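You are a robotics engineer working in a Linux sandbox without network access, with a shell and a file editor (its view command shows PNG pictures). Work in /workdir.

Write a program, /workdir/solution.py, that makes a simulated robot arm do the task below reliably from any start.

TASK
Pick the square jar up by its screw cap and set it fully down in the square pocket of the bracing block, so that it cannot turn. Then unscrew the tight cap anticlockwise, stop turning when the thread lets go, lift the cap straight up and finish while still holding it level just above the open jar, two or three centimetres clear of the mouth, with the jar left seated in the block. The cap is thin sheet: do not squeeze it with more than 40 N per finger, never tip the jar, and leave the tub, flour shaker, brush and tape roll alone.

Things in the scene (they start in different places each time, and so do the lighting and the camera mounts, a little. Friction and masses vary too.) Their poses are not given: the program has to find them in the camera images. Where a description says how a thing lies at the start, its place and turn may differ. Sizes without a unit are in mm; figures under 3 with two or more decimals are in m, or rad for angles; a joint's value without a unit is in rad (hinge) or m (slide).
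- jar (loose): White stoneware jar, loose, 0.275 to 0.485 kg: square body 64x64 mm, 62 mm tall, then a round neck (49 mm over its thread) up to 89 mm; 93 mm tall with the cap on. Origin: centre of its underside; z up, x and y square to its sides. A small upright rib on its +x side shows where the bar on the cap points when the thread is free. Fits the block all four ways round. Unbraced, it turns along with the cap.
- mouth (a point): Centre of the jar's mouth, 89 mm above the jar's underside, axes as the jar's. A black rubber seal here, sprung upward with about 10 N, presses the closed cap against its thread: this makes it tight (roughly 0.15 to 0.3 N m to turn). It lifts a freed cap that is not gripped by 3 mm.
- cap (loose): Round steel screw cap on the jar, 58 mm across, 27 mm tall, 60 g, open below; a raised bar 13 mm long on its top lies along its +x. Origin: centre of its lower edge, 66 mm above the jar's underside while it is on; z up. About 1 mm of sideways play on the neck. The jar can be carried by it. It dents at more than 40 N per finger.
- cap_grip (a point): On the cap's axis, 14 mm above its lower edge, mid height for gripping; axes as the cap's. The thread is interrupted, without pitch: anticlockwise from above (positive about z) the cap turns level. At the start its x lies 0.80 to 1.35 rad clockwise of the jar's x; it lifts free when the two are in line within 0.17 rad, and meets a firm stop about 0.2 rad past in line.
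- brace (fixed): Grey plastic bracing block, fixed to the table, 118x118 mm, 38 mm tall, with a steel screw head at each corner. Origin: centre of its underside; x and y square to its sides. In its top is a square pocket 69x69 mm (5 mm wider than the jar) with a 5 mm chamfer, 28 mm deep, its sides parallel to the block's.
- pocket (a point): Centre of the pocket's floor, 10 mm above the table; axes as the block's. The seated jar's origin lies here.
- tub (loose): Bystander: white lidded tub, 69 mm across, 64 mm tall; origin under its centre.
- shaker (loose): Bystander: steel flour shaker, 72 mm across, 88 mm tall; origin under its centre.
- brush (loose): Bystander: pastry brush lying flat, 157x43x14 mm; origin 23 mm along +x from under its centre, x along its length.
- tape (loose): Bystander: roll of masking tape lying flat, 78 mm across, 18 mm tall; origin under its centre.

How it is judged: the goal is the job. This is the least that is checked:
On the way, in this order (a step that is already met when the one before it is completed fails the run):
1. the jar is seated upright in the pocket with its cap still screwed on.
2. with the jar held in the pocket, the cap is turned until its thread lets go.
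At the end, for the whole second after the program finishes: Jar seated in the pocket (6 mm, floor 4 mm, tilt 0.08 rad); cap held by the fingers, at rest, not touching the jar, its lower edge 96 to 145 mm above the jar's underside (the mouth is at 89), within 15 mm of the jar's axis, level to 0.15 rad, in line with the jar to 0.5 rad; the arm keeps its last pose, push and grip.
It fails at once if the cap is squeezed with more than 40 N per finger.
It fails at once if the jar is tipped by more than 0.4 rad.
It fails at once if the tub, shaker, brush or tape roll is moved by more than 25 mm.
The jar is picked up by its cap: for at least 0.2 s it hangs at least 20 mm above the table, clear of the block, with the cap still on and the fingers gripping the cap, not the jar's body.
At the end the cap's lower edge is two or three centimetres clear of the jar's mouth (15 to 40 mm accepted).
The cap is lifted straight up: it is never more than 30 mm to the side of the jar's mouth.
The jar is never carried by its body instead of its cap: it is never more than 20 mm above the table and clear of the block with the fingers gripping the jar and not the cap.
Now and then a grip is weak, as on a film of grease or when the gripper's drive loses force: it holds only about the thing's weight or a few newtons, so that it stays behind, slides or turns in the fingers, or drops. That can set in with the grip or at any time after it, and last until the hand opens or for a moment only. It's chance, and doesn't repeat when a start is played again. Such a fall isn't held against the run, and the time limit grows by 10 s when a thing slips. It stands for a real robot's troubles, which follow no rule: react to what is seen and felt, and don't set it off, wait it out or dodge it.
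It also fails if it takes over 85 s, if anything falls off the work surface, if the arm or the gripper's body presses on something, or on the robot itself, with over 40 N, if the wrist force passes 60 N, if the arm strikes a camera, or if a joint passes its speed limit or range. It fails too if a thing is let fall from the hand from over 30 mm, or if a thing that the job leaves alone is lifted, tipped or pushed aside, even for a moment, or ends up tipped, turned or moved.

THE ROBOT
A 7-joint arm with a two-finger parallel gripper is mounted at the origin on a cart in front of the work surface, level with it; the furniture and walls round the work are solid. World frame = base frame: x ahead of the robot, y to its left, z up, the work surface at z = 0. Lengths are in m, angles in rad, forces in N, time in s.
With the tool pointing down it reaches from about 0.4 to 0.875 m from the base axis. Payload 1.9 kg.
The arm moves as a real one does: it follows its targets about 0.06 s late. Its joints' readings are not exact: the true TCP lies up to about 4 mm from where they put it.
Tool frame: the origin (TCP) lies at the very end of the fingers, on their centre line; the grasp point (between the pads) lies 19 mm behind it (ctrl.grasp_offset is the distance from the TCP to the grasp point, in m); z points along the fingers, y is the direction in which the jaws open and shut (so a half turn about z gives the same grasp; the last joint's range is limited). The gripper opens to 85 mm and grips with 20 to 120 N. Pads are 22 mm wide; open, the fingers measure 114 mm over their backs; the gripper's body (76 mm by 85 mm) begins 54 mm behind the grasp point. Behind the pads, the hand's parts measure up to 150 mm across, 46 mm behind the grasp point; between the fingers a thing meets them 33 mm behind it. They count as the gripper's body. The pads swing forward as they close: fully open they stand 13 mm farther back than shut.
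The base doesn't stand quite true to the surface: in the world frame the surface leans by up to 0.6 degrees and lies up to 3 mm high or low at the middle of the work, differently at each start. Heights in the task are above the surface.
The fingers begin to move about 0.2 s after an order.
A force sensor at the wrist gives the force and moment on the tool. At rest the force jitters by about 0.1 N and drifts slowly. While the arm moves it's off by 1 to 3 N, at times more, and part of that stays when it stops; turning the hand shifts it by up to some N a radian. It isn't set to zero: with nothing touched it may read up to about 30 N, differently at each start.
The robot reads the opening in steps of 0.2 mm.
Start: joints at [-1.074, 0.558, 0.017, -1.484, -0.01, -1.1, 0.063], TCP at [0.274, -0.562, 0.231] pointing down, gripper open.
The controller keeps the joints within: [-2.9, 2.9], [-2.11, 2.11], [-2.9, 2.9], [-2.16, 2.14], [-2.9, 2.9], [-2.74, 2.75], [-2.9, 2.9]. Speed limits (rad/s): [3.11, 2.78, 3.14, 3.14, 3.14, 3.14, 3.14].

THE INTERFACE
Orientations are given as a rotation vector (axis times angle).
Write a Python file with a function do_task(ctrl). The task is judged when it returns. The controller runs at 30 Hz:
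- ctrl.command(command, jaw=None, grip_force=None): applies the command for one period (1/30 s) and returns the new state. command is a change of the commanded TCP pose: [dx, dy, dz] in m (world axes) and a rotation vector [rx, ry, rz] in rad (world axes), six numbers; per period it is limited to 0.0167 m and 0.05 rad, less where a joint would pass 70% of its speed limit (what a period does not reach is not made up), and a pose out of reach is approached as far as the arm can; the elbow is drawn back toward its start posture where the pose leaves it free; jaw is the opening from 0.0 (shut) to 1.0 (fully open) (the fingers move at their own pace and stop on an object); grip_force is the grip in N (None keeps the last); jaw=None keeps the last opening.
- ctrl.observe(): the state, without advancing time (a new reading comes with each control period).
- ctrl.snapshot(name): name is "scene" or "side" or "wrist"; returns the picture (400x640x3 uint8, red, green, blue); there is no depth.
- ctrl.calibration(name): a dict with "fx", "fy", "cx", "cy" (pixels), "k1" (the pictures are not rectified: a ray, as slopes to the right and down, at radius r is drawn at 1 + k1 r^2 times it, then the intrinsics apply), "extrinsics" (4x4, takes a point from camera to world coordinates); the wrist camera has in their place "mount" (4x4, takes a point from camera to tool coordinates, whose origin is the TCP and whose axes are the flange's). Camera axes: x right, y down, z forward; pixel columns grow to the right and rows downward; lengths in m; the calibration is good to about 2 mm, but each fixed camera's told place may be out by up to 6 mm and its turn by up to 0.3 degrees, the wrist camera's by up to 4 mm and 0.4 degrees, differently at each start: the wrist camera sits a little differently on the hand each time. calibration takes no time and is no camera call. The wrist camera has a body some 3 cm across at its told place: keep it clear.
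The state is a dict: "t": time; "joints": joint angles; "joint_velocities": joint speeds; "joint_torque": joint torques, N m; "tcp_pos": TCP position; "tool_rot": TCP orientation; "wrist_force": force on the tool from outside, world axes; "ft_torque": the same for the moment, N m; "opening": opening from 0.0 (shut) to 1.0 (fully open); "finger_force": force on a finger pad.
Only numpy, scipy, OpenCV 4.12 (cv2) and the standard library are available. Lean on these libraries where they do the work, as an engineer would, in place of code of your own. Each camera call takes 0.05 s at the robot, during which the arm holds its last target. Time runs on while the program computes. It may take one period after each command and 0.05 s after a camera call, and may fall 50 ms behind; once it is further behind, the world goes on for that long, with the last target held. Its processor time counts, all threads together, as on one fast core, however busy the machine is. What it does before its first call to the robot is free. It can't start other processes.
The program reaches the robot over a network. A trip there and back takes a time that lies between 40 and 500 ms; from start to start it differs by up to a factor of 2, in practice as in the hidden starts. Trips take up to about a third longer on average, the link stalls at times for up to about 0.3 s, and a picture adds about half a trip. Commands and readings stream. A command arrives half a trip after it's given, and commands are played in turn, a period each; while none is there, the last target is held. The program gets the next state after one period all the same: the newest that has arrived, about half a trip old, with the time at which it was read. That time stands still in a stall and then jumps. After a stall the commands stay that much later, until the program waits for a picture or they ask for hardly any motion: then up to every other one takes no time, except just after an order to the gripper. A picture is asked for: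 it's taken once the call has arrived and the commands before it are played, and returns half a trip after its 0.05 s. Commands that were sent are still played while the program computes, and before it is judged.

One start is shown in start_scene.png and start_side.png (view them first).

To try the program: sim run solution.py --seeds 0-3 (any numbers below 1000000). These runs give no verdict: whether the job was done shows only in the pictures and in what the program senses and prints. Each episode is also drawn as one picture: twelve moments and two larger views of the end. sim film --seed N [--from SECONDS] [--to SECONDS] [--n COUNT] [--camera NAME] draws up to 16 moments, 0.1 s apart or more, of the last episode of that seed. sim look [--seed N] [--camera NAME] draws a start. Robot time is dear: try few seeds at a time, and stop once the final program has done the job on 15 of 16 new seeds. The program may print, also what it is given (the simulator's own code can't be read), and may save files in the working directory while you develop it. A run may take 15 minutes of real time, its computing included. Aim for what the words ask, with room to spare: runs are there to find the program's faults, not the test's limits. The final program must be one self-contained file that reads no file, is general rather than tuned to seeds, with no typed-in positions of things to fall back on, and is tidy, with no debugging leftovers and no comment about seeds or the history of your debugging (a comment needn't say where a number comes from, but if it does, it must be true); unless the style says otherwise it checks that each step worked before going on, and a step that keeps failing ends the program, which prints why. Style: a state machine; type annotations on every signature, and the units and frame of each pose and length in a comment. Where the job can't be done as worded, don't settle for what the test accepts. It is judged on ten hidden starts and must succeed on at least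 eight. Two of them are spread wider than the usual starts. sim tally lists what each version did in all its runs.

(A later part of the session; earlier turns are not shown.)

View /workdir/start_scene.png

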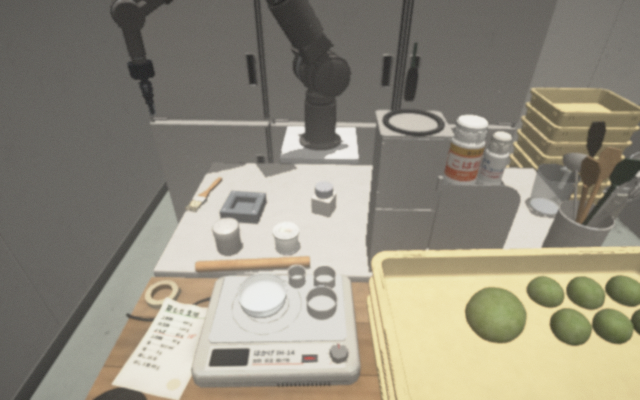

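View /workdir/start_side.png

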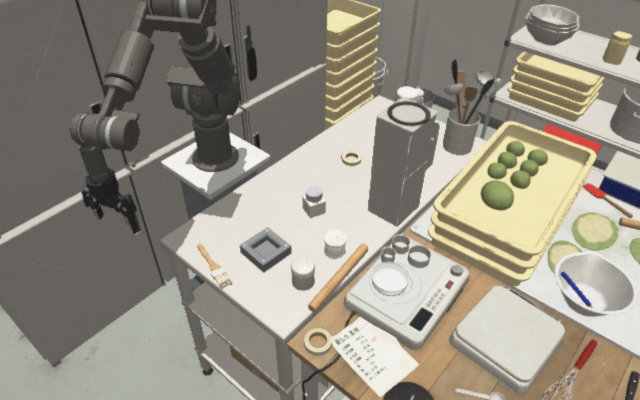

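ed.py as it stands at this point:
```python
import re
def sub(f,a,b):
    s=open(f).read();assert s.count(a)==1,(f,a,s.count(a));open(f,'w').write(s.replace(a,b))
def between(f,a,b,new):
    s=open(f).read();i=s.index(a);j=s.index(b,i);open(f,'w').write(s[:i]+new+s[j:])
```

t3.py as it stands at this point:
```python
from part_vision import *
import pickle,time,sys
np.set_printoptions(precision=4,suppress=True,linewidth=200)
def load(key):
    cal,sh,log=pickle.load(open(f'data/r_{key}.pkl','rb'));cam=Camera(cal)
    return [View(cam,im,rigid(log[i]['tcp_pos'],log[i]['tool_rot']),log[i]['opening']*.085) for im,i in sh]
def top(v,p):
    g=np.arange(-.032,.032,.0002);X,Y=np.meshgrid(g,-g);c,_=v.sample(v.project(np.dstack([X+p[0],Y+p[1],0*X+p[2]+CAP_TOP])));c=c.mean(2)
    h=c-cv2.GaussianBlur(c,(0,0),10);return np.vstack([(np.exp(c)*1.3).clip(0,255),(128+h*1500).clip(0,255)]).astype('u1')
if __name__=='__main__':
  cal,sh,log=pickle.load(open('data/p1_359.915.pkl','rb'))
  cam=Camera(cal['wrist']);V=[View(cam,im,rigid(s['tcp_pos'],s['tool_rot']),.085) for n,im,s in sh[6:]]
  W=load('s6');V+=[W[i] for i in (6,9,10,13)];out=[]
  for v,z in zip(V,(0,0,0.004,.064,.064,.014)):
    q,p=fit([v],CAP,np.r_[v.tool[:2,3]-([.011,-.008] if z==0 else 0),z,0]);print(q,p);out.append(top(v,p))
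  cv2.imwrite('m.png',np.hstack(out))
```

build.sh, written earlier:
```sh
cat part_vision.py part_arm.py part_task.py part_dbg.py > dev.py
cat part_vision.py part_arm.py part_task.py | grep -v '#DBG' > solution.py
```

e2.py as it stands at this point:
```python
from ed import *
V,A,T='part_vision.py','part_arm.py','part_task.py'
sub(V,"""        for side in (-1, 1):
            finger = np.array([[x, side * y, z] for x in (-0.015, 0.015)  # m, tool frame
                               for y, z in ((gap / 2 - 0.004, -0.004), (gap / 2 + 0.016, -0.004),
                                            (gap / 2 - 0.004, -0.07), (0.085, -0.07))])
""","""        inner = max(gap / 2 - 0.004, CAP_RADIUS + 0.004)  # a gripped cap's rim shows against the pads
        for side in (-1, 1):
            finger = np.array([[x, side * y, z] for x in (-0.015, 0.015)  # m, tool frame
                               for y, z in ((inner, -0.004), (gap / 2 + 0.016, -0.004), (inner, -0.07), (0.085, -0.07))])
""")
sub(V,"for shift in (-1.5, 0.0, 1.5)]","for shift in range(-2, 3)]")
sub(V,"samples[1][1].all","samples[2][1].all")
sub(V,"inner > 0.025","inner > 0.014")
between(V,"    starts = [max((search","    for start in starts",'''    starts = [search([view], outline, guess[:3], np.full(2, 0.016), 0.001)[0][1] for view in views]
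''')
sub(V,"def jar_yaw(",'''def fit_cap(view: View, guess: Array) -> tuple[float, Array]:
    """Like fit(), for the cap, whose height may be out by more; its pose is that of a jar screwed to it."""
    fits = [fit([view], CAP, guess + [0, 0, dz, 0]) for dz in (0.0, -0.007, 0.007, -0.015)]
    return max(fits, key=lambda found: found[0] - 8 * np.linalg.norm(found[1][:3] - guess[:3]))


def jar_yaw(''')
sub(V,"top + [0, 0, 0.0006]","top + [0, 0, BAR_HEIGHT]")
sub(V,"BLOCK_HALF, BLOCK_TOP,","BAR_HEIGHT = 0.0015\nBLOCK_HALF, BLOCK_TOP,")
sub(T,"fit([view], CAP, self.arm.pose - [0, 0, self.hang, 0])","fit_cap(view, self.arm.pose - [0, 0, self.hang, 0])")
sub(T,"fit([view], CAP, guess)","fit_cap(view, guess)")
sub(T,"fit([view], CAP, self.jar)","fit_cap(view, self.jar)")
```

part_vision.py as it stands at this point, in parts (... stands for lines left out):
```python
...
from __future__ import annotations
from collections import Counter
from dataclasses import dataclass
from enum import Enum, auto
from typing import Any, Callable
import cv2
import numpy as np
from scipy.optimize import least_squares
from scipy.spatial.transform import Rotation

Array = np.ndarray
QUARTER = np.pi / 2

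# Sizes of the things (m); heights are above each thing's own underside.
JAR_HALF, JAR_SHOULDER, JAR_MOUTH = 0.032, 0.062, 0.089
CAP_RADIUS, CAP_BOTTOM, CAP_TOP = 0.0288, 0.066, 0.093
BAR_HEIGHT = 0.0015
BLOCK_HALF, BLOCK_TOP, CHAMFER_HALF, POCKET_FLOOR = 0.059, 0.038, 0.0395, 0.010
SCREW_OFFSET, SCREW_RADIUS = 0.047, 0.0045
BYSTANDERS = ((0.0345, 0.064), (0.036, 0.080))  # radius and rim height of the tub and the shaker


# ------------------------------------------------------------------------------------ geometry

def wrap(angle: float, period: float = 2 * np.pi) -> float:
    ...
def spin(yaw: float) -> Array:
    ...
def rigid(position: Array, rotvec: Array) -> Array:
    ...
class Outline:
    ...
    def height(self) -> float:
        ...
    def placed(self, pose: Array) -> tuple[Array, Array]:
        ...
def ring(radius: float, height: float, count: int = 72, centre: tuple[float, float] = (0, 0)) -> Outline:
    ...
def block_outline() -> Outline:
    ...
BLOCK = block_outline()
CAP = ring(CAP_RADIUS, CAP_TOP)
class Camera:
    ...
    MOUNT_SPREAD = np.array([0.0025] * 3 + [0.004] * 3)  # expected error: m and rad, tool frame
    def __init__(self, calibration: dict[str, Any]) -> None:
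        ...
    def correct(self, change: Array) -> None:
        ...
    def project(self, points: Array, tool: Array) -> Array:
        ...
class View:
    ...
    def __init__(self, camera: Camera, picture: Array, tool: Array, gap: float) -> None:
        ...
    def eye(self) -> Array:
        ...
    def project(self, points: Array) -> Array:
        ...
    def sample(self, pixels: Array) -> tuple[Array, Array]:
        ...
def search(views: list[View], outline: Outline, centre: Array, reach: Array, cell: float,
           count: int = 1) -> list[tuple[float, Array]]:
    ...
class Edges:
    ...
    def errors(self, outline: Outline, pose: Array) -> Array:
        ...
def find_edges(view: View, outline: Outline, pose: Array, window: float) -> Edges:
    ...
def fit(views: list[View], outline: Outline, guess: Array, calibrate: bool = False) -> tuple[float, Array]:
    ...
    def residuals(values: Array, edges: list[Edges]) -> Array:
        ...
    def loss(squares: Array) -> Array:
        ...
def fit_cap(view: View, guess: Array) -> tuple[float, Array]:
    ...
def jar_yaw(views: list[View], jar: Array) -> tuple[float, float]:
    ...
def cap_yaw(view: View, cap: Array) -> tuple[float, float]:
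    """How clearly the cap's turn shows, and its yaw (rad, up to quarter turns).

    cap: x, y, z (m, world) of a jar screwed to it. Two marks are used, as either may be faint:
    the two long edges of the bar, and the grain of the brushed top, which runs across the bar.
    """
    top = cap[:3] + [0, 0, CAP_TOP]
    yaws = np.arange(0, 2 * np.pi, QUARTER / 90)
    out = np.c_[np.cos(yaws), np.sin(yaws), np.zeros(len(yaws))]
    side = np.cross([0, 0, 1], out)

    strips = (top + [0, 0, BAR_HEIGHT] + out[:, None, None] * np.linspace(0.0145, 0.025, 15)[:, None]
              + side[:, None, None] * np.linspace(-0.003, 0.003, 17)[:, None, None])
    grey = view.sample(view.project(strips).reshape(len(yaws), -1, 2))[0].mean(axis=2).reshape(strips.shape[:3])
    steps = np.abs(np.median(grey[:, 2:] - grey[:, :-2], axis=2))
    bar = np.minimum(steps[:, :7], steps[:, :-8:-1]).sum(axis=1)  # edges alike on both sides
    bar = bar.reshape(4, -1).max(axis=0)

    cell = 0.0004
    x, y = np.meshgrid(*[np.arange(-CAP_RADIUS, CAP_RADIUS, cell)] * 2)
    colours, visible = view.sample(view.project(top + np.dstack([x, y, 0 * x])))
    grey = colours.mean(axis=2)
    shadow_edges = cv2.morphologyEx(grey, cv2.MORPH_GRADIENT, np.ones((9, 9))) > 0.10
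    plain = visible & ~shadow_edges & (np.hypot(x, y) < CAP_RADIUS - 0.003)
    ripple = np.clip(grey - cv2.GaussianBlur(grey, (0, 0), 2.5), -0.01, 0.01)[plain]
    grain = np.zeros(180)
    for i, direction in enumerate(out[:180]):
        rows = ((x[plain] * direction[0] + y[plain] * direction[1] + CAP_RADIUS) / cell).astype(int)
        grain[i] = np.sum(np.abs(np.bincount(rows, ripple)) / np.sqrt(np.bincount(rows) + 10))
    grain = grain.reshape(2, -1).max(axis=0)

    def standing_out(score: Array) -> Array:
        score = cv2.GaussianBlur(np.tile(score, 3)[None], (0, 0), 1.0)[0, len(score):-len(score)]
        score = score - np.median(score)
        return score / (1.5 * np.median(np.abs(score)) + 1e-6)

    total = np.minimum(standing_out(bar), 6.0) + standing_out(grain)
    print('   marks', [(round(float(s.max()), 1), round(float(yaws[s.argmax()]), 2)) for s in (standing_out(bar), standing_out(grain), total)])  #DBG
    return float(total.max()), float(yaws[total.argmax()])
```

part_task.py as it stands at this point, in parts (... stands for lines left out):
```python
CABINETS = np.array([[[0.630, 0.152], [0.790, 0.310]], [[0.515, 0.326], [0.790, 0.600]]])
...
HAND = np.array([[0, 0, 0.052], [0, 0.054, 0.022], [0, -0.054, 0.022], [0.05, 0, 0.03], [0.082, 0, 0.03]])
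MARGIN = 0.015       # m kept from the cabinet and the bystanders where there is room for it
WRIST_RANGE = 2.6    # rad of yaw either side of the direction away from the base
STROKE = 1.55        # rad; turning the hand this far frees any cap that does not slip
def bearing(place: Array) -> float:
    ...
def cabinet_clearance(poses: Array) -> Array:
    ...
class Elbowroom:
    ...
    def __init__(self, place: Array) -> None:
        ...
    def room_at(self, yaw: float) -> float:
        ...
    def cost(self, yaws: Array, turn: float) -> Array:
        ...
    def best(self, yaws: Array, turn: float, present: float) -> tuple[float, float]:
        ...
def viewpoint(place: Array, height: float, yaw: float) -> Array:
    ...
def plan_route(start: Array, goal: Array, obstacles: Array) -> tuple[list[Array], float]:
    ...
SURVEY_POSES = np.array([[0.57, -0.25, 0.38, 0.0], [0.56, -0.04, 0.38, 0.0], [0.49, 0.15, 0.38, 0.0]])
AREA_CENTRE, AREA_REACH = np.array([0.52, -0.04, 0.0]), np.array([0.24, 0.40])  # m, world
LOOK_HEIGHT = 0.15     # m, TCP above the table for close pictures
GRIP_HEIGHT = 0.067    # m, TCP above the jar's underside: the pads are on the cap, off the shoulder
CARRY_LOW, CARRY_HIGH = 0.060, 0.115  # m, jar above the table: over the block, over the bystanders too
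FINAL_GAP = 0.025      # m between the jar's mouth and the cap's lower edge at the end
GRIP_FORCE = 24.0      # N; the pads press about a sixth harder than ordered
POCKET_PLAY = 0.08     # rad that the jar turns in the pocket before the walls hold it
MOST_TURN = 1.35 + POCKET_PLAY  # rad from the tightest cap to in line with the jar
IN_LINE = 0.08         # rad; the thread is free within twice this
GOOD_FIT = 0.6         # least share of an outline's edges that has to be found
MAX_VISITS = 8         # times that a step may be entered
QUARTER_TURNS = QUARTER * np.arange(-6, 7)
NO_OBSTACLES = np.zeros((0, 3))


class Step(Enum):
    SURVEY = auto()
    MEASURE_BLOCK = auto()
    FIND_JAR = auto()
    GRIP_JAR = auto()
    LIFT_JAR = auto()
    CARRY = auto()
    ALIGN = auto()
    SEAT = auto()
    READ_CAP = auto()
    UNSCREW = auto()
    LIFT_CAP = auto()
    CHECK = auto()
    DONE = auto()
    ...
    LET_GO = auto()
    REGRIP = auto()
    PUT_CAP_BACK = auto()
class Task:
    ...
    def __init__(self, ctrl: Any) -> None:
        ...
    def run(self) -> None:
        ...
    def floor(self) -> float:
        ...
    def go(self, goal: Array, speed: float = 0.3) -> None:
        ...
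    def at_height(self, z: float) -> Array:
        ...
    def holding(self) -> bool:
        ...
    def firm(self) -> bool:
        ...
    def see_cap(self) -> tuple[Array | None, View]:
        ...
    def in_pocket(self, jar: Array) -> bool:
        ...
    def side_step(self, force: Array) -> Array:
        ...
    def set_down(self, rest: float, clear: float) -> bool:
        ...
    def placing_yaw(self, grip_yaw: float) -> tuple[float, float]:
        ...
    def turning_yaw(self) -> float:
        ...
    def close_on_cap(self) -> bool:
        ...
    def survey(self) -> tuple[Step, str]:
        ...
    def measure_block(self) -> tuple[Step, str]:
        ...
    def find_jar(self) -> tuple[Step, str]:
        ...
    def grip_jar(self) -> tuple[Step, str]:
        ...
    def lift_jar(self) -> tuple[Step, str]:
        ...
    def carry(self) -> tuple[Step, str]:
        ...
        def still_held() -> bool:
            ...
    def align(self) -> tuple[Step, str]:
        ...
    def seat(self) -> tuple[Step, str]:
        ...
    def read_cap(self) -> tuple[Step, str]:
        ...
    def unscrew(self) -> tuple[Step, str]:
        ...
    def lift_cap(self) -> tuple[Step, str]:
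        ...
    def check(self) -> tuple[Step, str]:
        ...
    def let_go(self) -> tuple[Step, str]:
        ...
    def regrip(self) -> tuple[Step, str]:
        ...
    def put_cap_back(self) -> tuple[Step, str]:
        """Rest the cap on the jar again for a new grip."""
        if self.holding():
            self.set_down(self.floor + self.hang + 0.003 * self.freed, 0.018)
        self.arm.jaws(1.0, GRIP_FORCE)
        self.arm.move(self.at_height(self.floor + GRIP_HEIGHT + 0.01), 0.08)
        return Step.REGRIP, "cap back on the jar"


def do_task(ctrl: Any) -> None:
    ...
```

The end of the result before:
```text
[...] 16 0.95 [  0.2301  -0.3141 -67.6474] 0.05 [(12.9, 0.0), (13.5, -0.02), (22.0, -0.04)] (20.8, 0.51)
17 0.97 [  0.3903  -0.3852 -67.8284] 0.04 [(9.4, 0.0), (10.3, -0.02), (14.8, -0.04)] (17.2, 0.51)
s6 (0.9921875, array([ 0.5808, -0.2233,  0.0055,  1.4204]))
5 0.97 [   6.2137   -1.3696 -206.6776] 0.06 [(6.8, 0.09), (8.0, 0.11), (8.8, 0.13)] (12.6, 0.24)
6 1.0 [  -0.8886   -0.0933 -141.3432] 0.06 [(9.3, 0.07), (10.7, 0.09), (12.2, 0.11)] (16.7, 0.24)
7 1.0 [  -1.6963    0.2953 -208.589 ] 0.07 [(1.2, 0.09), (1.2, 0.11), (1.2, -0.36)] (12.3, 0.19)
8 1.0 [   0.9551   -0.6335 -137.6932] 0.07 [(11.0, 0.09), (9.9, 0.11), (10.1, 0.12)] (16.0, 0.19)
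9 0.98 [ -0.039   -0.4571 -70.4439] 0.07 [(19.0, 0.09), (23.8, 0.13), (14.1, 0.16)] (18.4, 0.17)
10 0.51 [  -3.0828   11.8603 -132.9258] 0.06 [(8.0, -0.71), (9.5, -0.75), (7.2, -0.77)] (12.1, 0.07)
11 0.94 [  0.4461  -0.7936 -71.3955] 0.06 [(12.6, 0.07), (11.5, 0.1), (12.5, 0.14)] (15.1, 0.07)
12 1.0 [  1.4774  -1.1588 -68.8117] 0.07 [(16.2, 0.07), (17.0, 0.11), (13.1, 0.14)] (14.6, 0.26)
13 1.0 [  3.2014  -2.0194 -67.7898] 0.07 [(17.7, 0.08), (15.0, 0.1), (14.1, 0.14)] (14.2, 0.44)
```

```bash
cd /workdir; cat > e3.py <<'E'
from ed import *
V,A,T='part_vision.py','part_arm.py','part_task.py'
sub(V,"BAR_HEIGHT = 0.0015\n","")
sub(V,"top + [0, 0, BAR_HEIGHT] + out","top + out")
sub(T,"GOOD_FIT = 0.6  ","GOOD_FIT = 0.65 ")
sub(T,"""            self.set_down(self.floor + self.hang + 0.003 * self.freed, 0.018)
""","""            rest = self.floor + self.hang + 0.003 * self.freed
            self.arm.move(self.at_height(min(self.arm.target[2], rest + 0.024)), 0.06)
            self.set_down(rest, 0.018)
""")
E
python3 e3.py; sh build.sh; time sim run dev.py --seeds 2,3,9,16,23,24 > o1.txt; grep -v -e cand -e '   cap' o1.txt | cut -c1-170
```

```text
seed 2: ran (27.28 s, 0.73 s of it while the program computed)
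  peaks (forces smoothed over 0.04 s; joint_speed as a share of its limit): {'wrist_N': 28.93, 'joint_speed': 0.35}
  printed:
    key 00250
      0.0 s  SURVEY: start
       block 0.7053448557853699 [ 0.466  -0.174   0.      1.0472] [[0.636, -0.064], [0.646, -0.252], [0.462, 0.33], [0.568, 0.176], [0.646, -0.254], [0.634, -0.064], [0.4
      7.8 s  MEASURE_BLOCK: block in sight
       block 0.9791666666666666 [ 0.4705 -0.1707 -0.0018  1.0764] [ 0.0022 -0.0008 -0.    ] 1.55
     14.5 s  FIND_JAR: block at [ 0.47  -0.171 -0.002  1.076]
       jar 1.0 6.75413762685206 [ 0.5731  0.1683 -0.0016  0.1047]
     17.5 s  GRIP_JAR: jar at [ 0.573  0.168 -0.002  0.105]
       jar 0.9583333333333334 [ 0.5726  0.1689  0.0007 -0.0001] (9.104849808455945, 0.10471975511965859)
    Gave up: the hand bumped into something
    max finger 10.405976134934463
seed 3: ran (42.13 s, 1.43 s of it while the program computed)
  peaks (forces smoothed over 0.04 s; joint_speed as a share of its limit): {'wrist_N': 13.12, 'joint_speed': 0.35}
  printed:
    key 00321
      0.0 s  SURVEY: start
       block 0.6229342222213745 [0.51   0.16   0.     0.1309] [[0.658, 0.002], [0.678, -0.256], [0.428, 0.308], [0.372, -0.164], [0.676, -0.258], [0.658, -0.004], [0.382,
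      7.5 s  MEASURE_BLOCK: block in sight
       block 0.9192708333333334 [0.512  0.1571 0.0008 0.099 ] [ 0.0001 -0.0008  0.    ] 1.55
     13.8 s  FIND_JAR: block at [0.512 0.157 0.001 0.099]
       jar 0.9444444444444444 5.202945172791059 [ 0.384  -0.1679 -0.0035 -0.4014]
     16.8 s  GRIP_JAR: jar at [ 0.384 -0.168 -0.004 -0.401]
       jar 0.9722222222222222 [ 0.384  -0.1679 -0.0028 -0.    ] (12.437564748828908, -0.401425727958709)
     21.2 s  LIFT_JAR: cap gripped
       weight 4.936142779698908
     23.1 s  CARRY: the jar hangs from the cap, 4.9 N
       route [array([ 0.512 ,  0.1571,  0.1281, -1.9119])] 0.09297419703433044
     25.7 s  ALIGN: over the pocket
       yaw 5.504730204814827 0.040663931610559256
     27.2 s  SEAT: turned by -0.04 rad
       down 2.634597615322476e-05 -0.0026963187850256726 [-0.3099  0.9789  6.4348  0.0643  0.0897 -0.0073]
     32.3 s  READ_CAP: the jar rests on the pocket's floor
       marks [(5.6, 0.45), (38.4, 0.54), (42.9, 0.54)]
     32.8 s  UNSCREW: 1.21 rad to go
     35.7 s  READ_CAP: turned by 1.21 rad
       marks [(3.2, 0.16), (32.4, 0.17), (35.2, 0.17)]
     36.3 s  LIFT_CAP: the cap is in line with the jar to 0.00 rad
       load 0.9842461008546577 [-0.8754 -0.6065 -0.9453 -0.114   0.1167  0.0092]
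     39.4 s  CHECK: cap lifted
       load 0.8484686666660368
     40.6 s  DONE: the cap is held 27 mm above the mouth
    max finger 30.34977252002136
seed 9: ran (50.76 s, 1.28 s of it while the program computed)
  peaks (forces smoothed over 0.04 s; joint_speed as a share of its limit): {'wrist_N': 15.77, 'joint_speed': 0.34}
  printed:
    key 00236
      0.0 s  SURVEY: start
       block 0.7662279605865479 [0.406  0.26   0.     0.3272] [[0.68, 0.03], [0.68, -0.218], [0.576, -0.282], [0.42, 0.252], [0.68, -0.218], [0.676, 0.024], [0.58, -0.272
      8.4 s  MEASURE_BLOCK: block in sight
       block 0.9947916666666666 [0.4077 0.2627 0.0008 0.3314] [-0.0005 -0.0018  0.    ] 1.55
     14.8 s  FIND_JAR: block at [0.408 0.263 0.001 0.331]
       jar 0.9722222222222222 3.9121548114423597 [ 0.5785 -0.2656 -0.0013 -0.4189]
     19.0 s  GRIP_JAR: jar at [ 0.579 -0.266 -0.001 -0.419]
       jar 0.9583333333333334 [ 0.582  -0.2673  0.0019  0.0006] (3.6037024479762994, -0.4188790204786521)
     23.4 s  LIFT_JAR: cap gripped
       weight 3.501334314921606
     25.6 s  CARRY: the jar hangs from the cap, 3.5 N
       route [array([ 0.3549, -0.1623,  0.1293, -1.5752]), array([ 0.4077,  0.2627,  0.1297, -1.2001])] -0.06346297759596597
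     31.9 s  ALIGN: over the pocket
       yaw 4.675435140373774 0.017617365525019135
     33.6 s  SEAT: turned by -0.02 rad
       down -0.0008672664272707242 -0.0036428119841530743 [ 0.3803  0.1396  2.6552 -0.0225 -0.0036 -0.0073]
     39.6 s  READ_CAP: the jar rests on the pocket's floor
       marks [(13.3, 0.59), (12.6, 0.56), (18.6, 0.56)]
     40.3 s  UNSCREW: 1.42 rad to go
     43.8 s  READ_CAP: turned by 1.42 rad
       marks [(53.9, 0.37), (32.5, 0.4), (38.5, 0.4)]
     44.6 s  LIFT_CAP: the cap is in line with the jar to 0.01 rad
       load 0.7268277409461801 [-0.5024  1.1209 -0.5796 -0.0944 -0.1621  0.1296]
     47.9 s  CHECK: cap lifted
       load 0.7297122906518032
     49.2 s  DONE: the cap is held 27 mm above the mouth
    max finger 29.51319915242493
seed 16: ran (40.8 s, 1.25 s of it while the program computed)
  peaks (forces smoothed over 0.04 s; joint_speed as a share of its limit): {'wrist_N': 15.92, 'joint_speed': 0.35}
  printed:
    key 00277
      0.0 s  SURVEY: start
       block 0.6338371634483337 [0.518  0.1    0.     1.3744] [[0.658, 0.004], [0.426, 0.328], [0.63, -0.28], [0.582, -0.088], [0.624, -0.278], [0.656, 0.002], [0.584, -0
      7.6 s  MEASURE_BLOCK: block in sight
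       block 0.9633507853403142 [0.5223 0.0994 0.0052 1.3861] [0.002  0.0005 0.0001] 1.55
     13.9 s  FIND_JAR: block at [0.522 0.099 0.005 1.386]
       jar 1.0 7.487713074935073 [ 0.5842 -0.0728  0.0062  0.1222]
     16.3 s  GRIP_JAR: jar at [ 0.584 -0.073  0.006  0.122]
       jar 0.9861111111111112 [ 0.5845 -0.0716  0.0051 -0.0012] (8.132245988089991, 0.13962634015954478)
     20.5 s  LIFT_JAR: cap gripped
       weight 4.541169227813509
     22.4 s  CARRY: the jar hangs from the cap, 4.5 N
       route [array([ 0.5534, -0.0261,  0.1325, -1.7975]), array([ 0.5223,  0.0994,  0.1329, -1.951 ])] 0.019323884275848954
     24.0 s  ALIGN: over the pocket
       yaw 7.0965398480301705 0.010212993311322638
     25.3 s  SEAT: turned by -0.01 rad
       down -0.0007832180126594451 -0.0031082019124955423 [-0.5933 -0.9352  4.1791 -0.148   0.0261  0.0009]
     30.4 s  READ_CAP: the jar rests on the pocket's floor
       marks [(8.5, 0.16), (21.2, 0.12), (26.3, 0.14)]
     30.9 s  UNSCREW: 1.33 rad to go
     34.1 s  READ_CAP: turned by 1.33 rad
       marks [(10.2, 1.48), (13.8, 1.45), (19.8, 1.45)]
     35.1 s  LIFT_CAP: the cap is in line with the jar to 0.02 rad
       load 0.8765133432659491 [ 0.1269 -0.2373 -1.1213 -0.2066  0.1139  0.1437]
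     38.1 s  CHECK: cap lifted
       load 0.626944691671687
     39.2 s  DONE: the cap is held 27 mm above the mouth
    max finger 28.87597199063748
seed 23: ran (50.75 s, 1.38 s of it while the program computed)
  peaks (forces smoothed over 0.04 s; joint_speed as a share of its limit): {'wrist_N': 16.08, 'joint_speed': 0.36}
  printed:
    key 00287
      0.0 s  SURVEY: start
       block 0.5277197360992432 [ 0.552  -0.18    0.      1.1126] [[0.656, -0.064], [0.394, 0.316], [0.67, -0.256], [0.414, 0.072], [0.654, -0.066], [0.668, -0.258], [0.3
      8.5 s  MEASURE_BLOCK: block in sight
       block 0.9869451697127938 [ 0.5555 -0.178   0.0084  1.1039] [ 0.001  -0.0007  0.0001] 1.55
     16.2 s  FIND_JAR: block at [ 0.555 -0.178  0.008  1.104]
       jar 1.0 1.9505513829350214 [ 0.6669 -0.2657  0.0383  0.0698]
       jar 1.0 1.8280485509420257 [ 0.6663 -0.267   0.0429  0.0698]
       jar 1.0 1.956807954166287 [ 0.6669 -0.2657  0.0384  0.0698]
     18.5 s  FIND_JAR: no jar there
       jar 0.9722222222222222 4.6437400669124544 [ 0.4285  0.0656  0.0031 -0.7156]
     22.4 s  GRIP_JAR: jar at [ 0.429  0.066  0.003 -0.716]
       jar 0.9861111111111112 [ 0.4289  0.0657  0.004  -0.    ] (3.877519877238095, -0.7155849933176848)
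     27.0 s  LIFT_JAR: cap gripped
       weight 5.030293510598749
     29.1 s  CARRY: the jar hangs from the cap, 5.0 N
       route [array([ 0.5555, -0.178 ,  0.1346, -1.0794])] 0.05680977066686921
     31.1 s  ALIGN: over the pocket
       yaw 4.571782117658384 -0.004383684386594311
     32.6 s  SEAT: turned by 0.00 rad
       down -0.000597030258742054 -0.0032424170114953993 [ 0.1451 -0.2206  3.712  -0.0569 -0.0572 -0.0093]
     38.3 s  READ_CAP: the jar rests on the pocket's floor
       marks [(22.2, 1.43), (9.7, 1.36), (15.7, 1.36)]
     38.9 s  UNSCREW: 1.39 rad to go
     43.0 s  READ_CAP: turned by 1.39 rad
       marks [(40.2, 1.15), (9.8, 1.19), (15.8, 1.19)]
     44.0 s  LIFT_CAP: the cap is in line with the jar to -0.00 rad
       load 0.746368770020782 [-2.4717  0.8034 -0.8226 -0.1356  0.0746  0.0904]
     48.0 s  CHECK: cap lifted
       load 0.5671030026160275
     49.2 s  DONE: the cap is held 27 mm above the mouth
    max finger 29.172681444324553
seed 24: ran (38.61 s, 1.1 s of it while the program computed)
  peaks (forces smoothed over 0.04 s; joint_speed as a share of its limit): {'wrist_N': 11.97, 'joint_speed': 0.33}
  printed:
    key 00289
      0.0 s  SURVEY: start
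       block 0.7165045738220215 [0.42  0.038 0.    0.   ] [[0.436, 0.346], [0.682, -0.222], [0.646, -0.024], [0.426, -0.132], [0.682, -0.222], [0.428, -0.128], [0.446, 0.
      7.9 s  MEASURE_BLOCK: block in sight
       block 0.9921875 [ 0.4195  0.0342 -0.0001  0.011 ] [-0.0029  0.0013 -0.    ] 1.55
     13.5 s  FIND_JAR: block at [ 0.42   0.034 -0.     0.011]
       jar 0.9722222222222222 13.887278222933055 [ 0.4297 -0.1311 -0.0031  0.4363]
     15.8 s  GRIP_JAR: jar at [ 0.43  -0.131 -0.003  0.436]
       jar 1.0 [ 0.4303 -0.1314 -0.0027 -0.0001] (17.28334170386638, 0.43633231299857744)
     20.1 s  LIFT_JAR: cap gripped
       weight 4.578865106871842
     22.1 s  CARRY: the jar hangs from the cap, 4.6 N
       route [array([ 0.4195,  0.0342,  0.1271, -2.2416])] 0.14110082435669236
     23.3 s  ALIGN: over the pocket
       yaw 7.958594326926437 0.00645286045981841
     24.7 s  SEAT: turned by -0.01 rad
       down -0.00021706522052072907 -0.0027304868043002972 [ 0.1338 -0.1458  2.8096 -0.0364  0.039   0.007 ]
     29.9 s  READ_CAP: the jar rests on the pocket's floor
       marks [(9.5, 0.8), (15.4, 0.75), (21.4, 0.75)]
     30.5 s  UNSCREW: 0.91 rad to go
     32.8 s  READ_CAP: turned by 0.91 rad
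       marks [(18.7, 0.14), (12.3, 0.07), (18.3, 0.07)]
     33.3 s  LIFT_CAP: the cap is in line with the jar to 0.02 rad
       load 0.5480691689670882 [-0.5895  0.2931 -0.3706  0.0003  0.0802  0.0424]
     36.0 s  CHECK: cap lifted
       load 0.7418257626763323
     37.1 s  DONE: the cap is held 26 mm above the mouth
    max finger 28.83192865177989
seed 2 drawn, picture: /workdir/pics/film_14_2.png
seed 3 drawn, picture: /workdir/pics/film_14_3.png
seed 9 drawn, picture: /workdir/pics/film_14_9.png
seed 16 drawn, picture: /workdir/pics/film_14_16.png
seed 23 drawn, picture: /workdir/pics/film_14_23.png
seed 24 drawn, picture: /workdir/pics/film_14_24.png
6 run

real	2m27.581s
user	0m0.012s
sys	0m0.021s
```

```bash
cd /workdir; grep cand o1.txt | cut -c1-120; sim film --seed 2 --from 19 --to 26 --n 8 --camera side; cat > t8.py <<'E'
from t3 import *
cal,sh,log=pickle.load(open('data/r_00250.pkl','rb'))
for l in log[-50::2]:
    h=Rotation.from_rotvec(l['tool_rot']).apply([1,0,0]);print(round(l['t'],2),l['tcp_pos'],np.arctan2(h[1],h[0]).round(2),l['wrist_force']-log[0]['wrist_force'],l['ft_torque']-log[-60]['ft_torque'],l['finger_force'])
E
python3 t8.py; python3 plot.py 00250 0 700
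```

View /workdir/pics/film_14_2.png

View /workdir/m2.png

```text
       cand 0.7100406885147095 (np.float64(1.5315891657401721), array([0.568, 0.166, 0.   , 0.   ]))
       cand 0.5592714548110962 (np.float64(0.664661990812191), array([0.466, 0.31 , 0.   , 0.   ]))
       cand 0.5510104894638062 (np.float64(0.7102421350694877), array([ 0.646, -0.25 ,  0.   ,  0.   ]))
       cand 0.4163817763328552 (np.float64(0.4865459875984607), array([ 0.636, -0.068,  0.   ,  0.   ]))
       cand 0.6848604679107666 (np.float64(1.4688109825637101), array([ 0.382, -0.168,  0.   ,  0.   ]))
       cand 0.5594433546066284 (np.float64(0.6148552955136471), array([ 0.68, -0.25,  0.  ,  0.  ]))
       cand 0.49340859055519104 (np.float64(0.575881350526159), array([ 0.662, -0.008,  0.   ,  0.   ]))
       cand 0.41379058361053467 (np.float64(0.4470894645357012), array([0.438, 0.298, 0.   , 0.   ]))
       cand 0.7021730542182922 (np.float64(1.7199656939664432), array([ 0.578, -0.272,  0.   ,  0.   ]))
       cand 0.5744439959526062 (np.float64(0.6980528541984051), array([ 0.68 , -0.218,  0.   ,  0.   ]))
       cand 0.4426840543746948 (np.float64(0.6079843417676966), array([0.4 , 0.36, 0.  , 0.  ]))
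       cand 0.408803790807724 (np.float64(0.49949604321810953), array([0.678, 0.02 , 0.   , 0.   ]))
       cand 0.5077122449874878 (np.float64(1.045302739925394), array([ 0.58 , -0.078,  0.   ,  0.   ]))
       cand 0.48896878957748413 (np.float64(0.6614704291890783), array([ 0.626, -0.27 ,  0.   ,  0.   ]))
       cand 0.444859117269516 (np.float64(0.530510379618666), array([0.436, 0.314, 0.   , 0.   ]))
       cand 0.4261162281036377 (np.float64(0.6876550950724486), array([0.294, 0.01 , 0.   , 0.   ]))
       cand 0.555061936378479 (np.float64(0.9908127467143087), array([ 0.666, -0.25 ,  0.   ,  0.   ]))
       cand 0.5117630362510681 (np.float64(0.8151153987608234), array([0.422, 0.066, 0.   , 0.   ]))
       cand 0.49753692746162415 (np.float64(0.637305816248418), array([0.41 , 0.298, 0.   , 0.   ]))
       cand 0.40751785039901733 (np.float64(0.4655165794221896), array([ 0.66 , -0.068,  0.   ,  0.   ]))
       cand 0.5803370475769043 (np.float64(1.3011066066596546), array([ 0.432, -0.132,  0.   ,  0.   ]))
       cand 0.5015665292739868 (np.float64(0.6413522755460129), array([0.446, 0.328, 0.   , 0.   ]))
       cand 0.46904683113098145 (np.float64(0.5435393407432074), array([ 0.682, -0.216,  0.   ,  0.   ]))
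       cand 0.3446735739707947 (np.float64(0.5078432297088342), array([0.308, 0.03 , 0.   , 0.   ]))
picture: /workdir/pics/part_1_2.png
24.05 [0.4014 0.0919 0.1013] -0.75 [-0.08   -0.4807  0.0653] [ 0.0049 -0.0024  0.0002] 0.0
24.12 [0.4061 0.0948 0.1006] -0.75 [0.4411 0.3555 0.0536] [0.0071 0.0033 0.0095] 0.0
24.17 [0.4097 0.0968 0.1   ] -0.75 [0.1626 0.5748 0.0201] [-0.0034 -0.016   0.0082] 0.0
24.23 [0.4148 0.0992 0.099 ] -0.76 [-0.0255 -0.0569  0.6615] [-0.0109  0.0005 -0.0022] 0.0
24.32 [0.4217 0.1022 0.0977] -0.76 [-0.1968 -0.5093 -0.1199] [-0.0093 -0.0037  0.0026] 0.0
24.38 [0.4268 0.1045 0.0968] -0.76 [-0.1262 -0.3568 -0.0358] [-0.0082 -0.002   0.0199] 0.0
24.43 [0.4321 0.107  0.0957] -0.76 [-0.1211 -0.1518 -0.052 ] [-0.0076 -0.0011  0.0083] 0.0
24.5 [0.4386 0.1095 0.0946] -0.76 [-0.0247 -0.6386  0.4525] [-0.0132 -0.0244  0.0034] 0.0
24.58 [0.4469 0.1129 0.093 ] -0.76 [ 0.016  -0.4077 -0.14  ] [-0.0073 -0.0072  0.0048] 0.0
24.64 [0.4529 0.1154 0.0919] -0.76 [ 0.3521 -0.568   0.1367] [-0.0028 -0.0152  0.0138] 0.0
24.72 [0.4608 0.1188 0.0904] -0.76 [-0.3009 -0.6372 -0.6411] [-0.0035 -0.016   0.0039] 0.0
24.78 [0.4679 0.1219 0.089 ] -0.76 [ 0.3273  0.2915 -0.0489] [-0.0118 -0.0046  0.0128] 0.0
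24.84 [0.4742 0.1247 0.0878] -0.76 [-0.2441  0.807  -0.0229] [-0.0098 -0.0007  0.0096] 0.0
24.9 [0.4805 0.1275 0.0866] -0.76 [0.1652 0.7284 0.0723] [-0.005  -0.0008  0.0166] 0.0
24.98 [0.4886 0.1311 0.085 ] -0.75 [-0.1447  0.7822 -0.1252] [-0.0034 -0.0131 -0.0091] 0.0
25.05 [0.4966 0.1347 0.0834] -0.75 [-0.4435  0.4388 -0.6946] [-0.0113 -0.0164  0.0057] 0.0
25.06 [0.4975 0.1351 0.0832] -0.75 [-0.4992  0.2321 -0.195 ] [ 0.0139 -0.0086  0.0076] 0.0
25.18 [0.5104 0.1408 0.0807] -0.75 [-1.1365  0.1439  5.8189] [0.118  0.0276 0.0292] 3.0802419036626816
25.24 [0.5168 0.1435 0.0798] -0.75 [-1.3021 -0.6006  7.1518] [0.1362 0.0476 0.0556] 3.626982404384762
25.27 [0.5199 0.1449 0.0791] -0.75 [-0.211  -0.2433  7.3267] [ 0.1875 -0.1216  0.0416] 3.887953406665474
25.37 [0.5231 0.1463 0.0781] -0.75 [-4.3994 -0.8533  7.9895] [0.1174 0.2477 0.0724] 4.157128077931702
25.45 [0.5314 0.1498 0.0779] -0.75 [-2.3959 -0.7653  7.7728] [0.1699 0.0252 0.0413] 4.307763262186199
25.51 [0.5372 0.1525 0.0768] -0.75 [-2.8159 -0.614  11.5908] [0.2136 0.0123 0.059 ] 5.595682295970619
25.57 [0.5424 0.1548 0.0758] -0.75 [-3.5364 -0.0368 14.7989] [0.445  0.197  0.1641] 6.436648748785956
25.63 [0.548  0.1572 0.0747] -0.75 [-4.5653 -0.61   21.0284] [ 0.4227 -0.0571  0.0962] 8.473963389988057
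```

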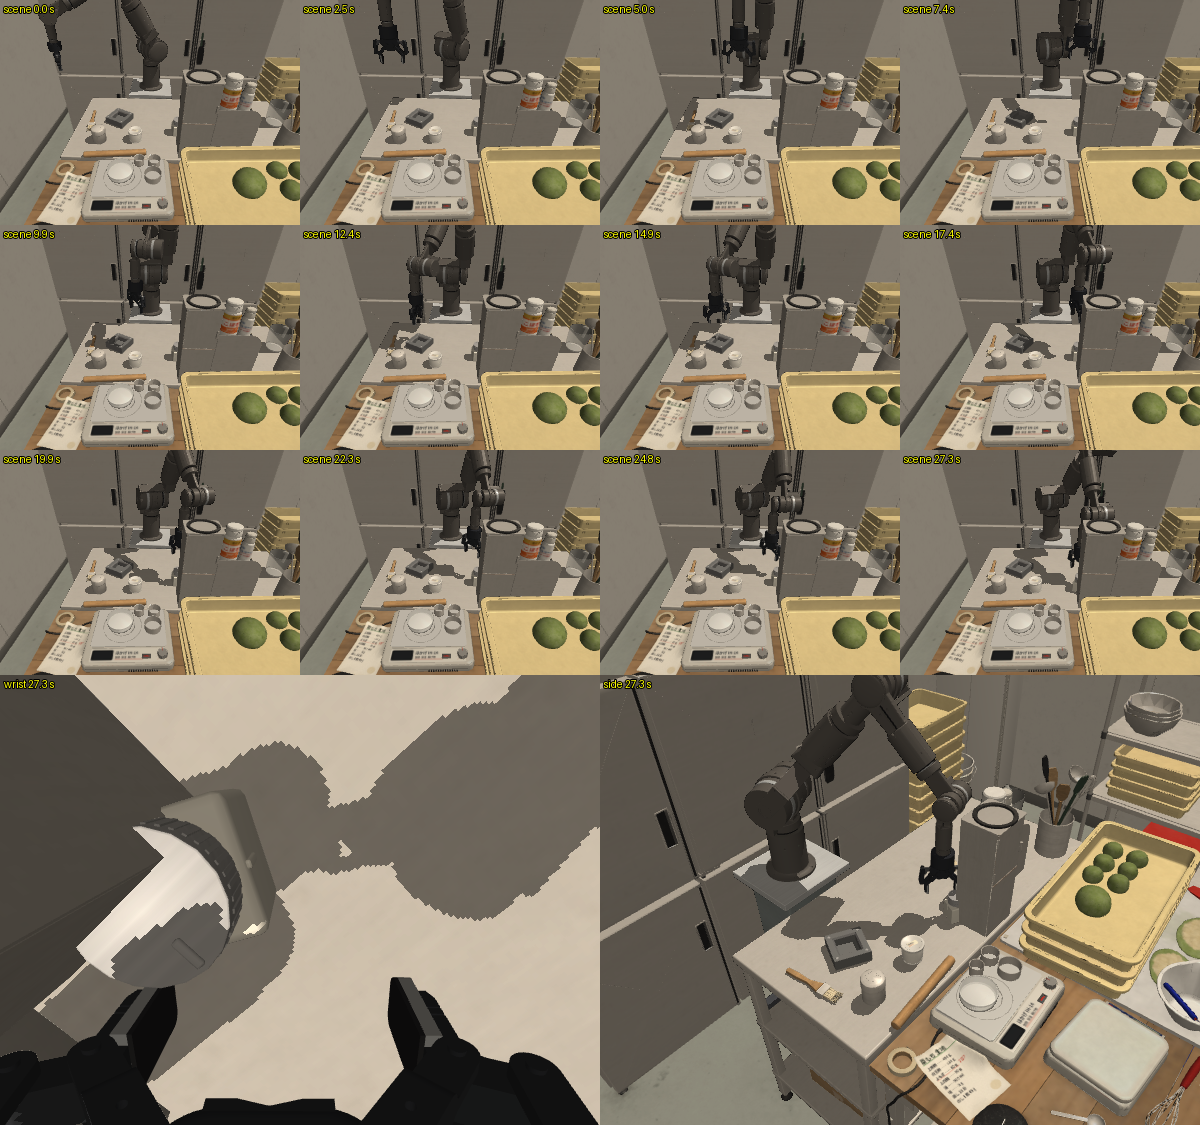

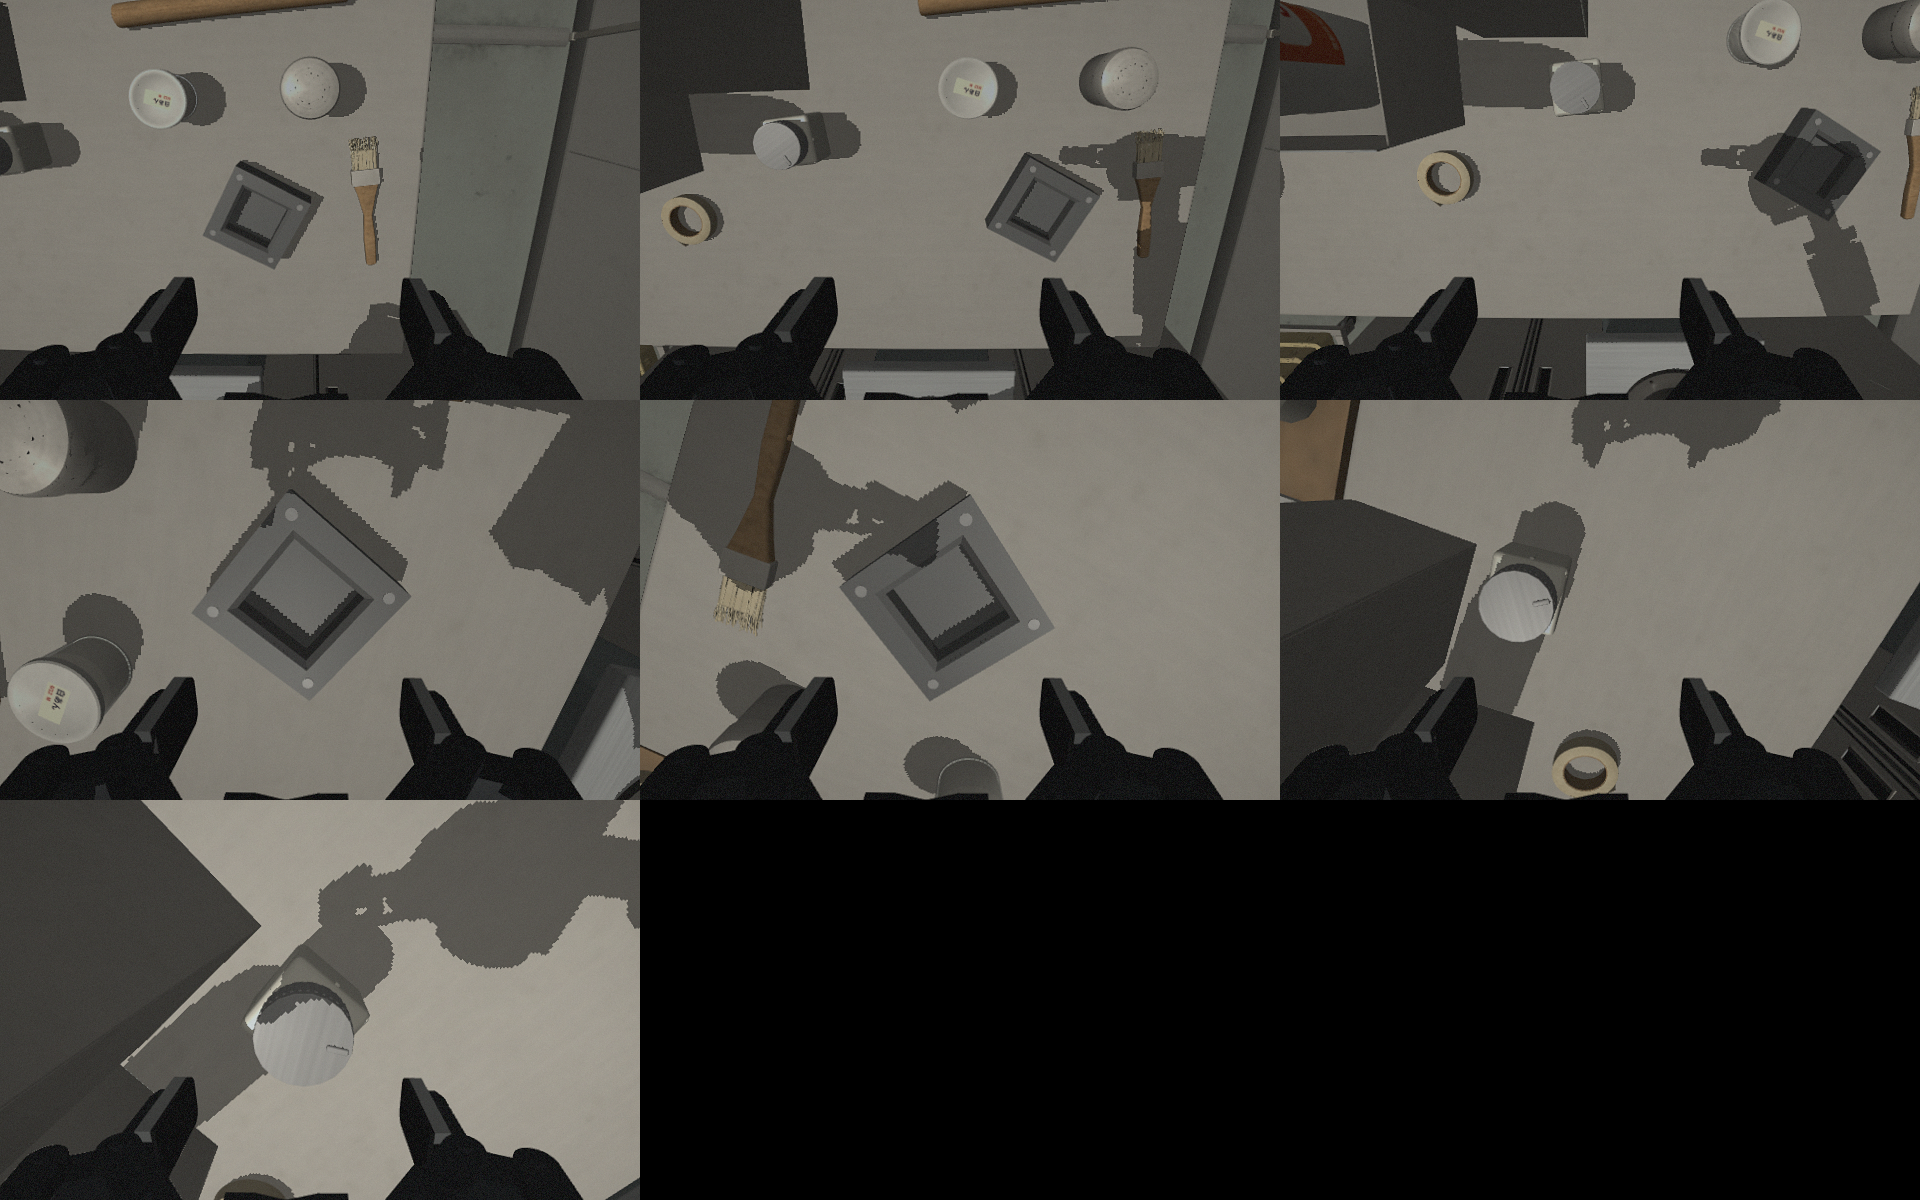

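```bash
cd /workdir; cat > t9.py <<'E'
from t3 import *
import glob
cv2.setNumThreads(1)
C,Rr=np.array([.52,-.04,0]),np.array([.24,.4])
for f in sorted(glob.glob('data/r_0*.pkl'))+['data/r_s6.pkl']:
    W=load(f[7:-4])[:3];print(f);t=time.time()
    for m,p in search(W,CAP,C,Rr,.002,4):
        vs=[v for v in W if v.sample(v.project(CAP.placed(p)[0])[None])[1].mean()>.7]
        q,p2=fit(vs,CAP,p) if vs else (0,p)
        print('  ',round(m,2),p[:2],len(vs),round(q,2),p2[2].round(4),round(jar_yaw(W,p)[0],1))
    print('  ',time.time()-t,[[(round(m,2),p[:2].round(2).tolist()) for m,p in search(W,ring(*b),C,Rr,.002,4)] for b in BYSTANDERS])
E
python3 t9.py
```

```text
data/r_00236.pkl
   0.7 [ 0.578 -0.272] 2 0.95 0.0029 6.2
   0.58 [ 0.68  -0.218] 2 0.62 -0.0159 1.5
   0.4 [0.678 0.02 ] 2 0.44 -0.0085 1.2
   0.36 [0.294 0.192] 1 0.5 0.0152 3.4
   0.857839822769165 [[(0.86, [0.68, 0.03]), (0.67, [0.68, -0.22]), (0.54, [0.58, -0.28]), (0.49, [0.42, 0.25])], [(0.76, [0.68, -0.22]), (0.6, [0.68, 0.02]), (0.5, [0.43, 0.24]), (0.5, [0.58, -0.27])]]
data/r_00241.pkl
   0.73 [0.438 0.066] 3 0.96 -0.0002 6.9
   0.54 [ 0.626 -0.27 ] 2 0.64 -0.0086 1.3
   0.35 [0.388 0.158] 2 0.42 -0.0 3.8
   0.34 [ 0.654 -0.028] 2 0.35 -0.0202 1.5
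   0.782656192779541 [[(0.89, [0.66, -0.02]), (0.67, [0.62, -0.28]), (0.52, [0.43, 0.07]), (0.5, [0.43, 0.25])], [(0.76, [0.62, -0.28]), (0.52, [0.65, -0.02]), (0.5, [0.44, 0.07]), (0.39, [0.44, 0.24])]]
data/r_00250.pkl
   0.7 [0.568 0.166] 2 0.9 0.003 4.7
   0.56 [0.466 0.31 ] 2 0.53 -0.0448 1.4
   0.56 [ 0.646 -0.25 ] 2 0.65 -0.0097 1.7
   0.41 [ 0.638 -0.068] 3 0.42 -0.0099 1.4
   0.8424644470214844 [[(0.85, [0.64, -0.06]), (0.74, [0.65, -0.25]), (0.72, [0.46, 0.33]), (0.54, [0.57, 0.18])], [(0.73, [0.65, -0.25]), (0.58, [0.63, -0.06]), (0.5, [0.46, 0.32]), (0.41, [0.57, 0.17])]]
data/r_00277.pkl
   0.5 [ 0.58  -0.076] 3 0.94 0.0097 4.2
   0.49 [ 0.626 -0.27 ] 2 0.63 0.0062 1.8
   0.43 [0.294 0.01 ] 1 0.54 -0.0001 2.6
   0.42 [0.436 0.312] 2 0.67 -0.0306 1.4
   0.7694602012634277 [[(0.69, [0.66, 0.0]), (0.6, [0.43, 0.33]), (0.57, [0.63, -0.28]), (0.42, [0.58, -0.09])], [(0.74, [0.62, -0.28]), (0.6, [0.66, -0.0]), (0.48, [0.43, 0.31]), (0.46, [0.58, -0.08])]]
data/r_00287.pkl
   0.55 [ 0.666 -0.25 ] 2 0.62 0.0002 3.2
   0.51 [0.41  0.298] 2 0.6 -0.0285 1.6
   0.51 [0.422 0.066] 3 0.8 0.0094 2.5
   0.4 [ 0.66  -0.068] 2 0.53 -0.0174 1.3
   0.7678372859954834 [[(0.7, [0.66, -0.06]), (0.69, [0.39, 0.32]), (0.68, [0.67, -0.26]), (0.38, [0.41, 0.07])], [(0.79, [0.65, -0.07]), (0.77, [0.67, -0.26]), (0.51, [0.39, 0.3]), (0.44, [0.42, 0.07])]]
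data/r_00289.pkl
   0.58 [ 0.432 -0.132] 3 0.82 0.0027 5.1
   0.47 [ 0.682 -0.216] 2 0.48 -0.0362 1.4
   0.47 [0.446 0.328] 2 0.4 -0.0221 1.6
   0.35 [0.308 0.03 ] 1 0.39 0.0115 2.1
   0.7009010314941406 [[(0.7, [0.68, -0.22]), (0.66, [0.44, 0.35]), (0.55, [0.65, -0.02]), (0.48, [0.43, -0.13])], [(0.7, [0.68, -0.22]), (0.5, [0.43, -0.13]), (0.41, [0.44, 0.35]), (0.39, [0.65, -0.02])]]
data/r_00293.pkl
   0.66 [ 0.466 -0.13 ] 3 0.86 0.0051 3.7
   0.43 [ 0.672 -0.206] 2 0.5 -0.0159 2.3
   0.35 [ 0.644 -0.06 ] 2 0.43 -0.0045 1.3
   0.34 [0.446 0.284] 2 0.62 -0.024 1.5
   0.7377099990844727 [[(0.62, [0.64, -0.06]), (0.52, [0.68, -0.22]), (0.51, [0.44, 0.28]), (0.42, [0.46, -0.13])], [(0.71, [0.68, -0.22]), (0.54, [0.65, -0.05]), (0.48, [0.47, -0.13]), (0.41, [0.44, 0.29])]]
data/r_00321.pkl
   0.68 [ 0.382 -0.168] 2 0.76 0.0018 4.0
   0.56 [ 0.68 -0.25] 2 0.74 -0.0208 1.3
   0.48 [ 0.662 -0.008] 2 0.58 -0.0193 1.4
   0.41 [0.442 0.3  ] 2 0.67 -0.0302 1.3
   0.7482130527496338 [[(0.79, [0.66, 0.0]), (0.65, [0.68, -0.26]), (0.59, [0.43, 0.31]), (0.4, [0.37, -0.16])], [(0.66, [0.68, -0.26]), (0.64, [0.66, -0.01]), (0.54, [0.38, -0.17]), (0.46, [0.43, 0.31])]]
data/r_00351.pkl
   0.53 [0.422 0.046] 3 0.86 0.0062 4.4
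   0.49 [ 0.642 -0.272] 2 0.62 -0.0241 2.3
   0.41 [0.456 0.274] 2 0.52 -0.0439 2.1
   0.27 [ 0.46  -0.214] 3 0.36 -0.0188 4.1
   0.8141646385192871 [[(0.71, [0.64, -0.29]), (0.71, [0.67, -0.02]), (0.57, [0.44, 0.3]), (0.43, [0.42, 0.04])], [(0.69, [0.64, -0.28]), (0.42, [0.45, 0.3]), (0.4, [0.67, -0.02]), (0.4, [0.42, 0.05])]]
data/r_s6.pkl
   0.49 [ 0.564 -0.086] 3 0.58 -0.0169 1.5
   0.49 [0.432 0.298] 2 0.62 -0.0321 1.2
   0.48 [0.52  0.238] 2 0.96 0.0115 7.3
   0.39 [0.282 0.204] 1 0.44 -0.001 6.3
   0.7649457454681396 [[(0.67, [0.42, 0.31]), (0.62, [0.64, 0.02]), (0.62, [0.56, -0.09]), (0.5, [0.52, 0.25])], [(0.75, [0.56, -0.09]), (0.55, [0.64, 0.02]), (0.48, [0.42, 0.31]), (0.46, [0.52, 0.25])]]
```

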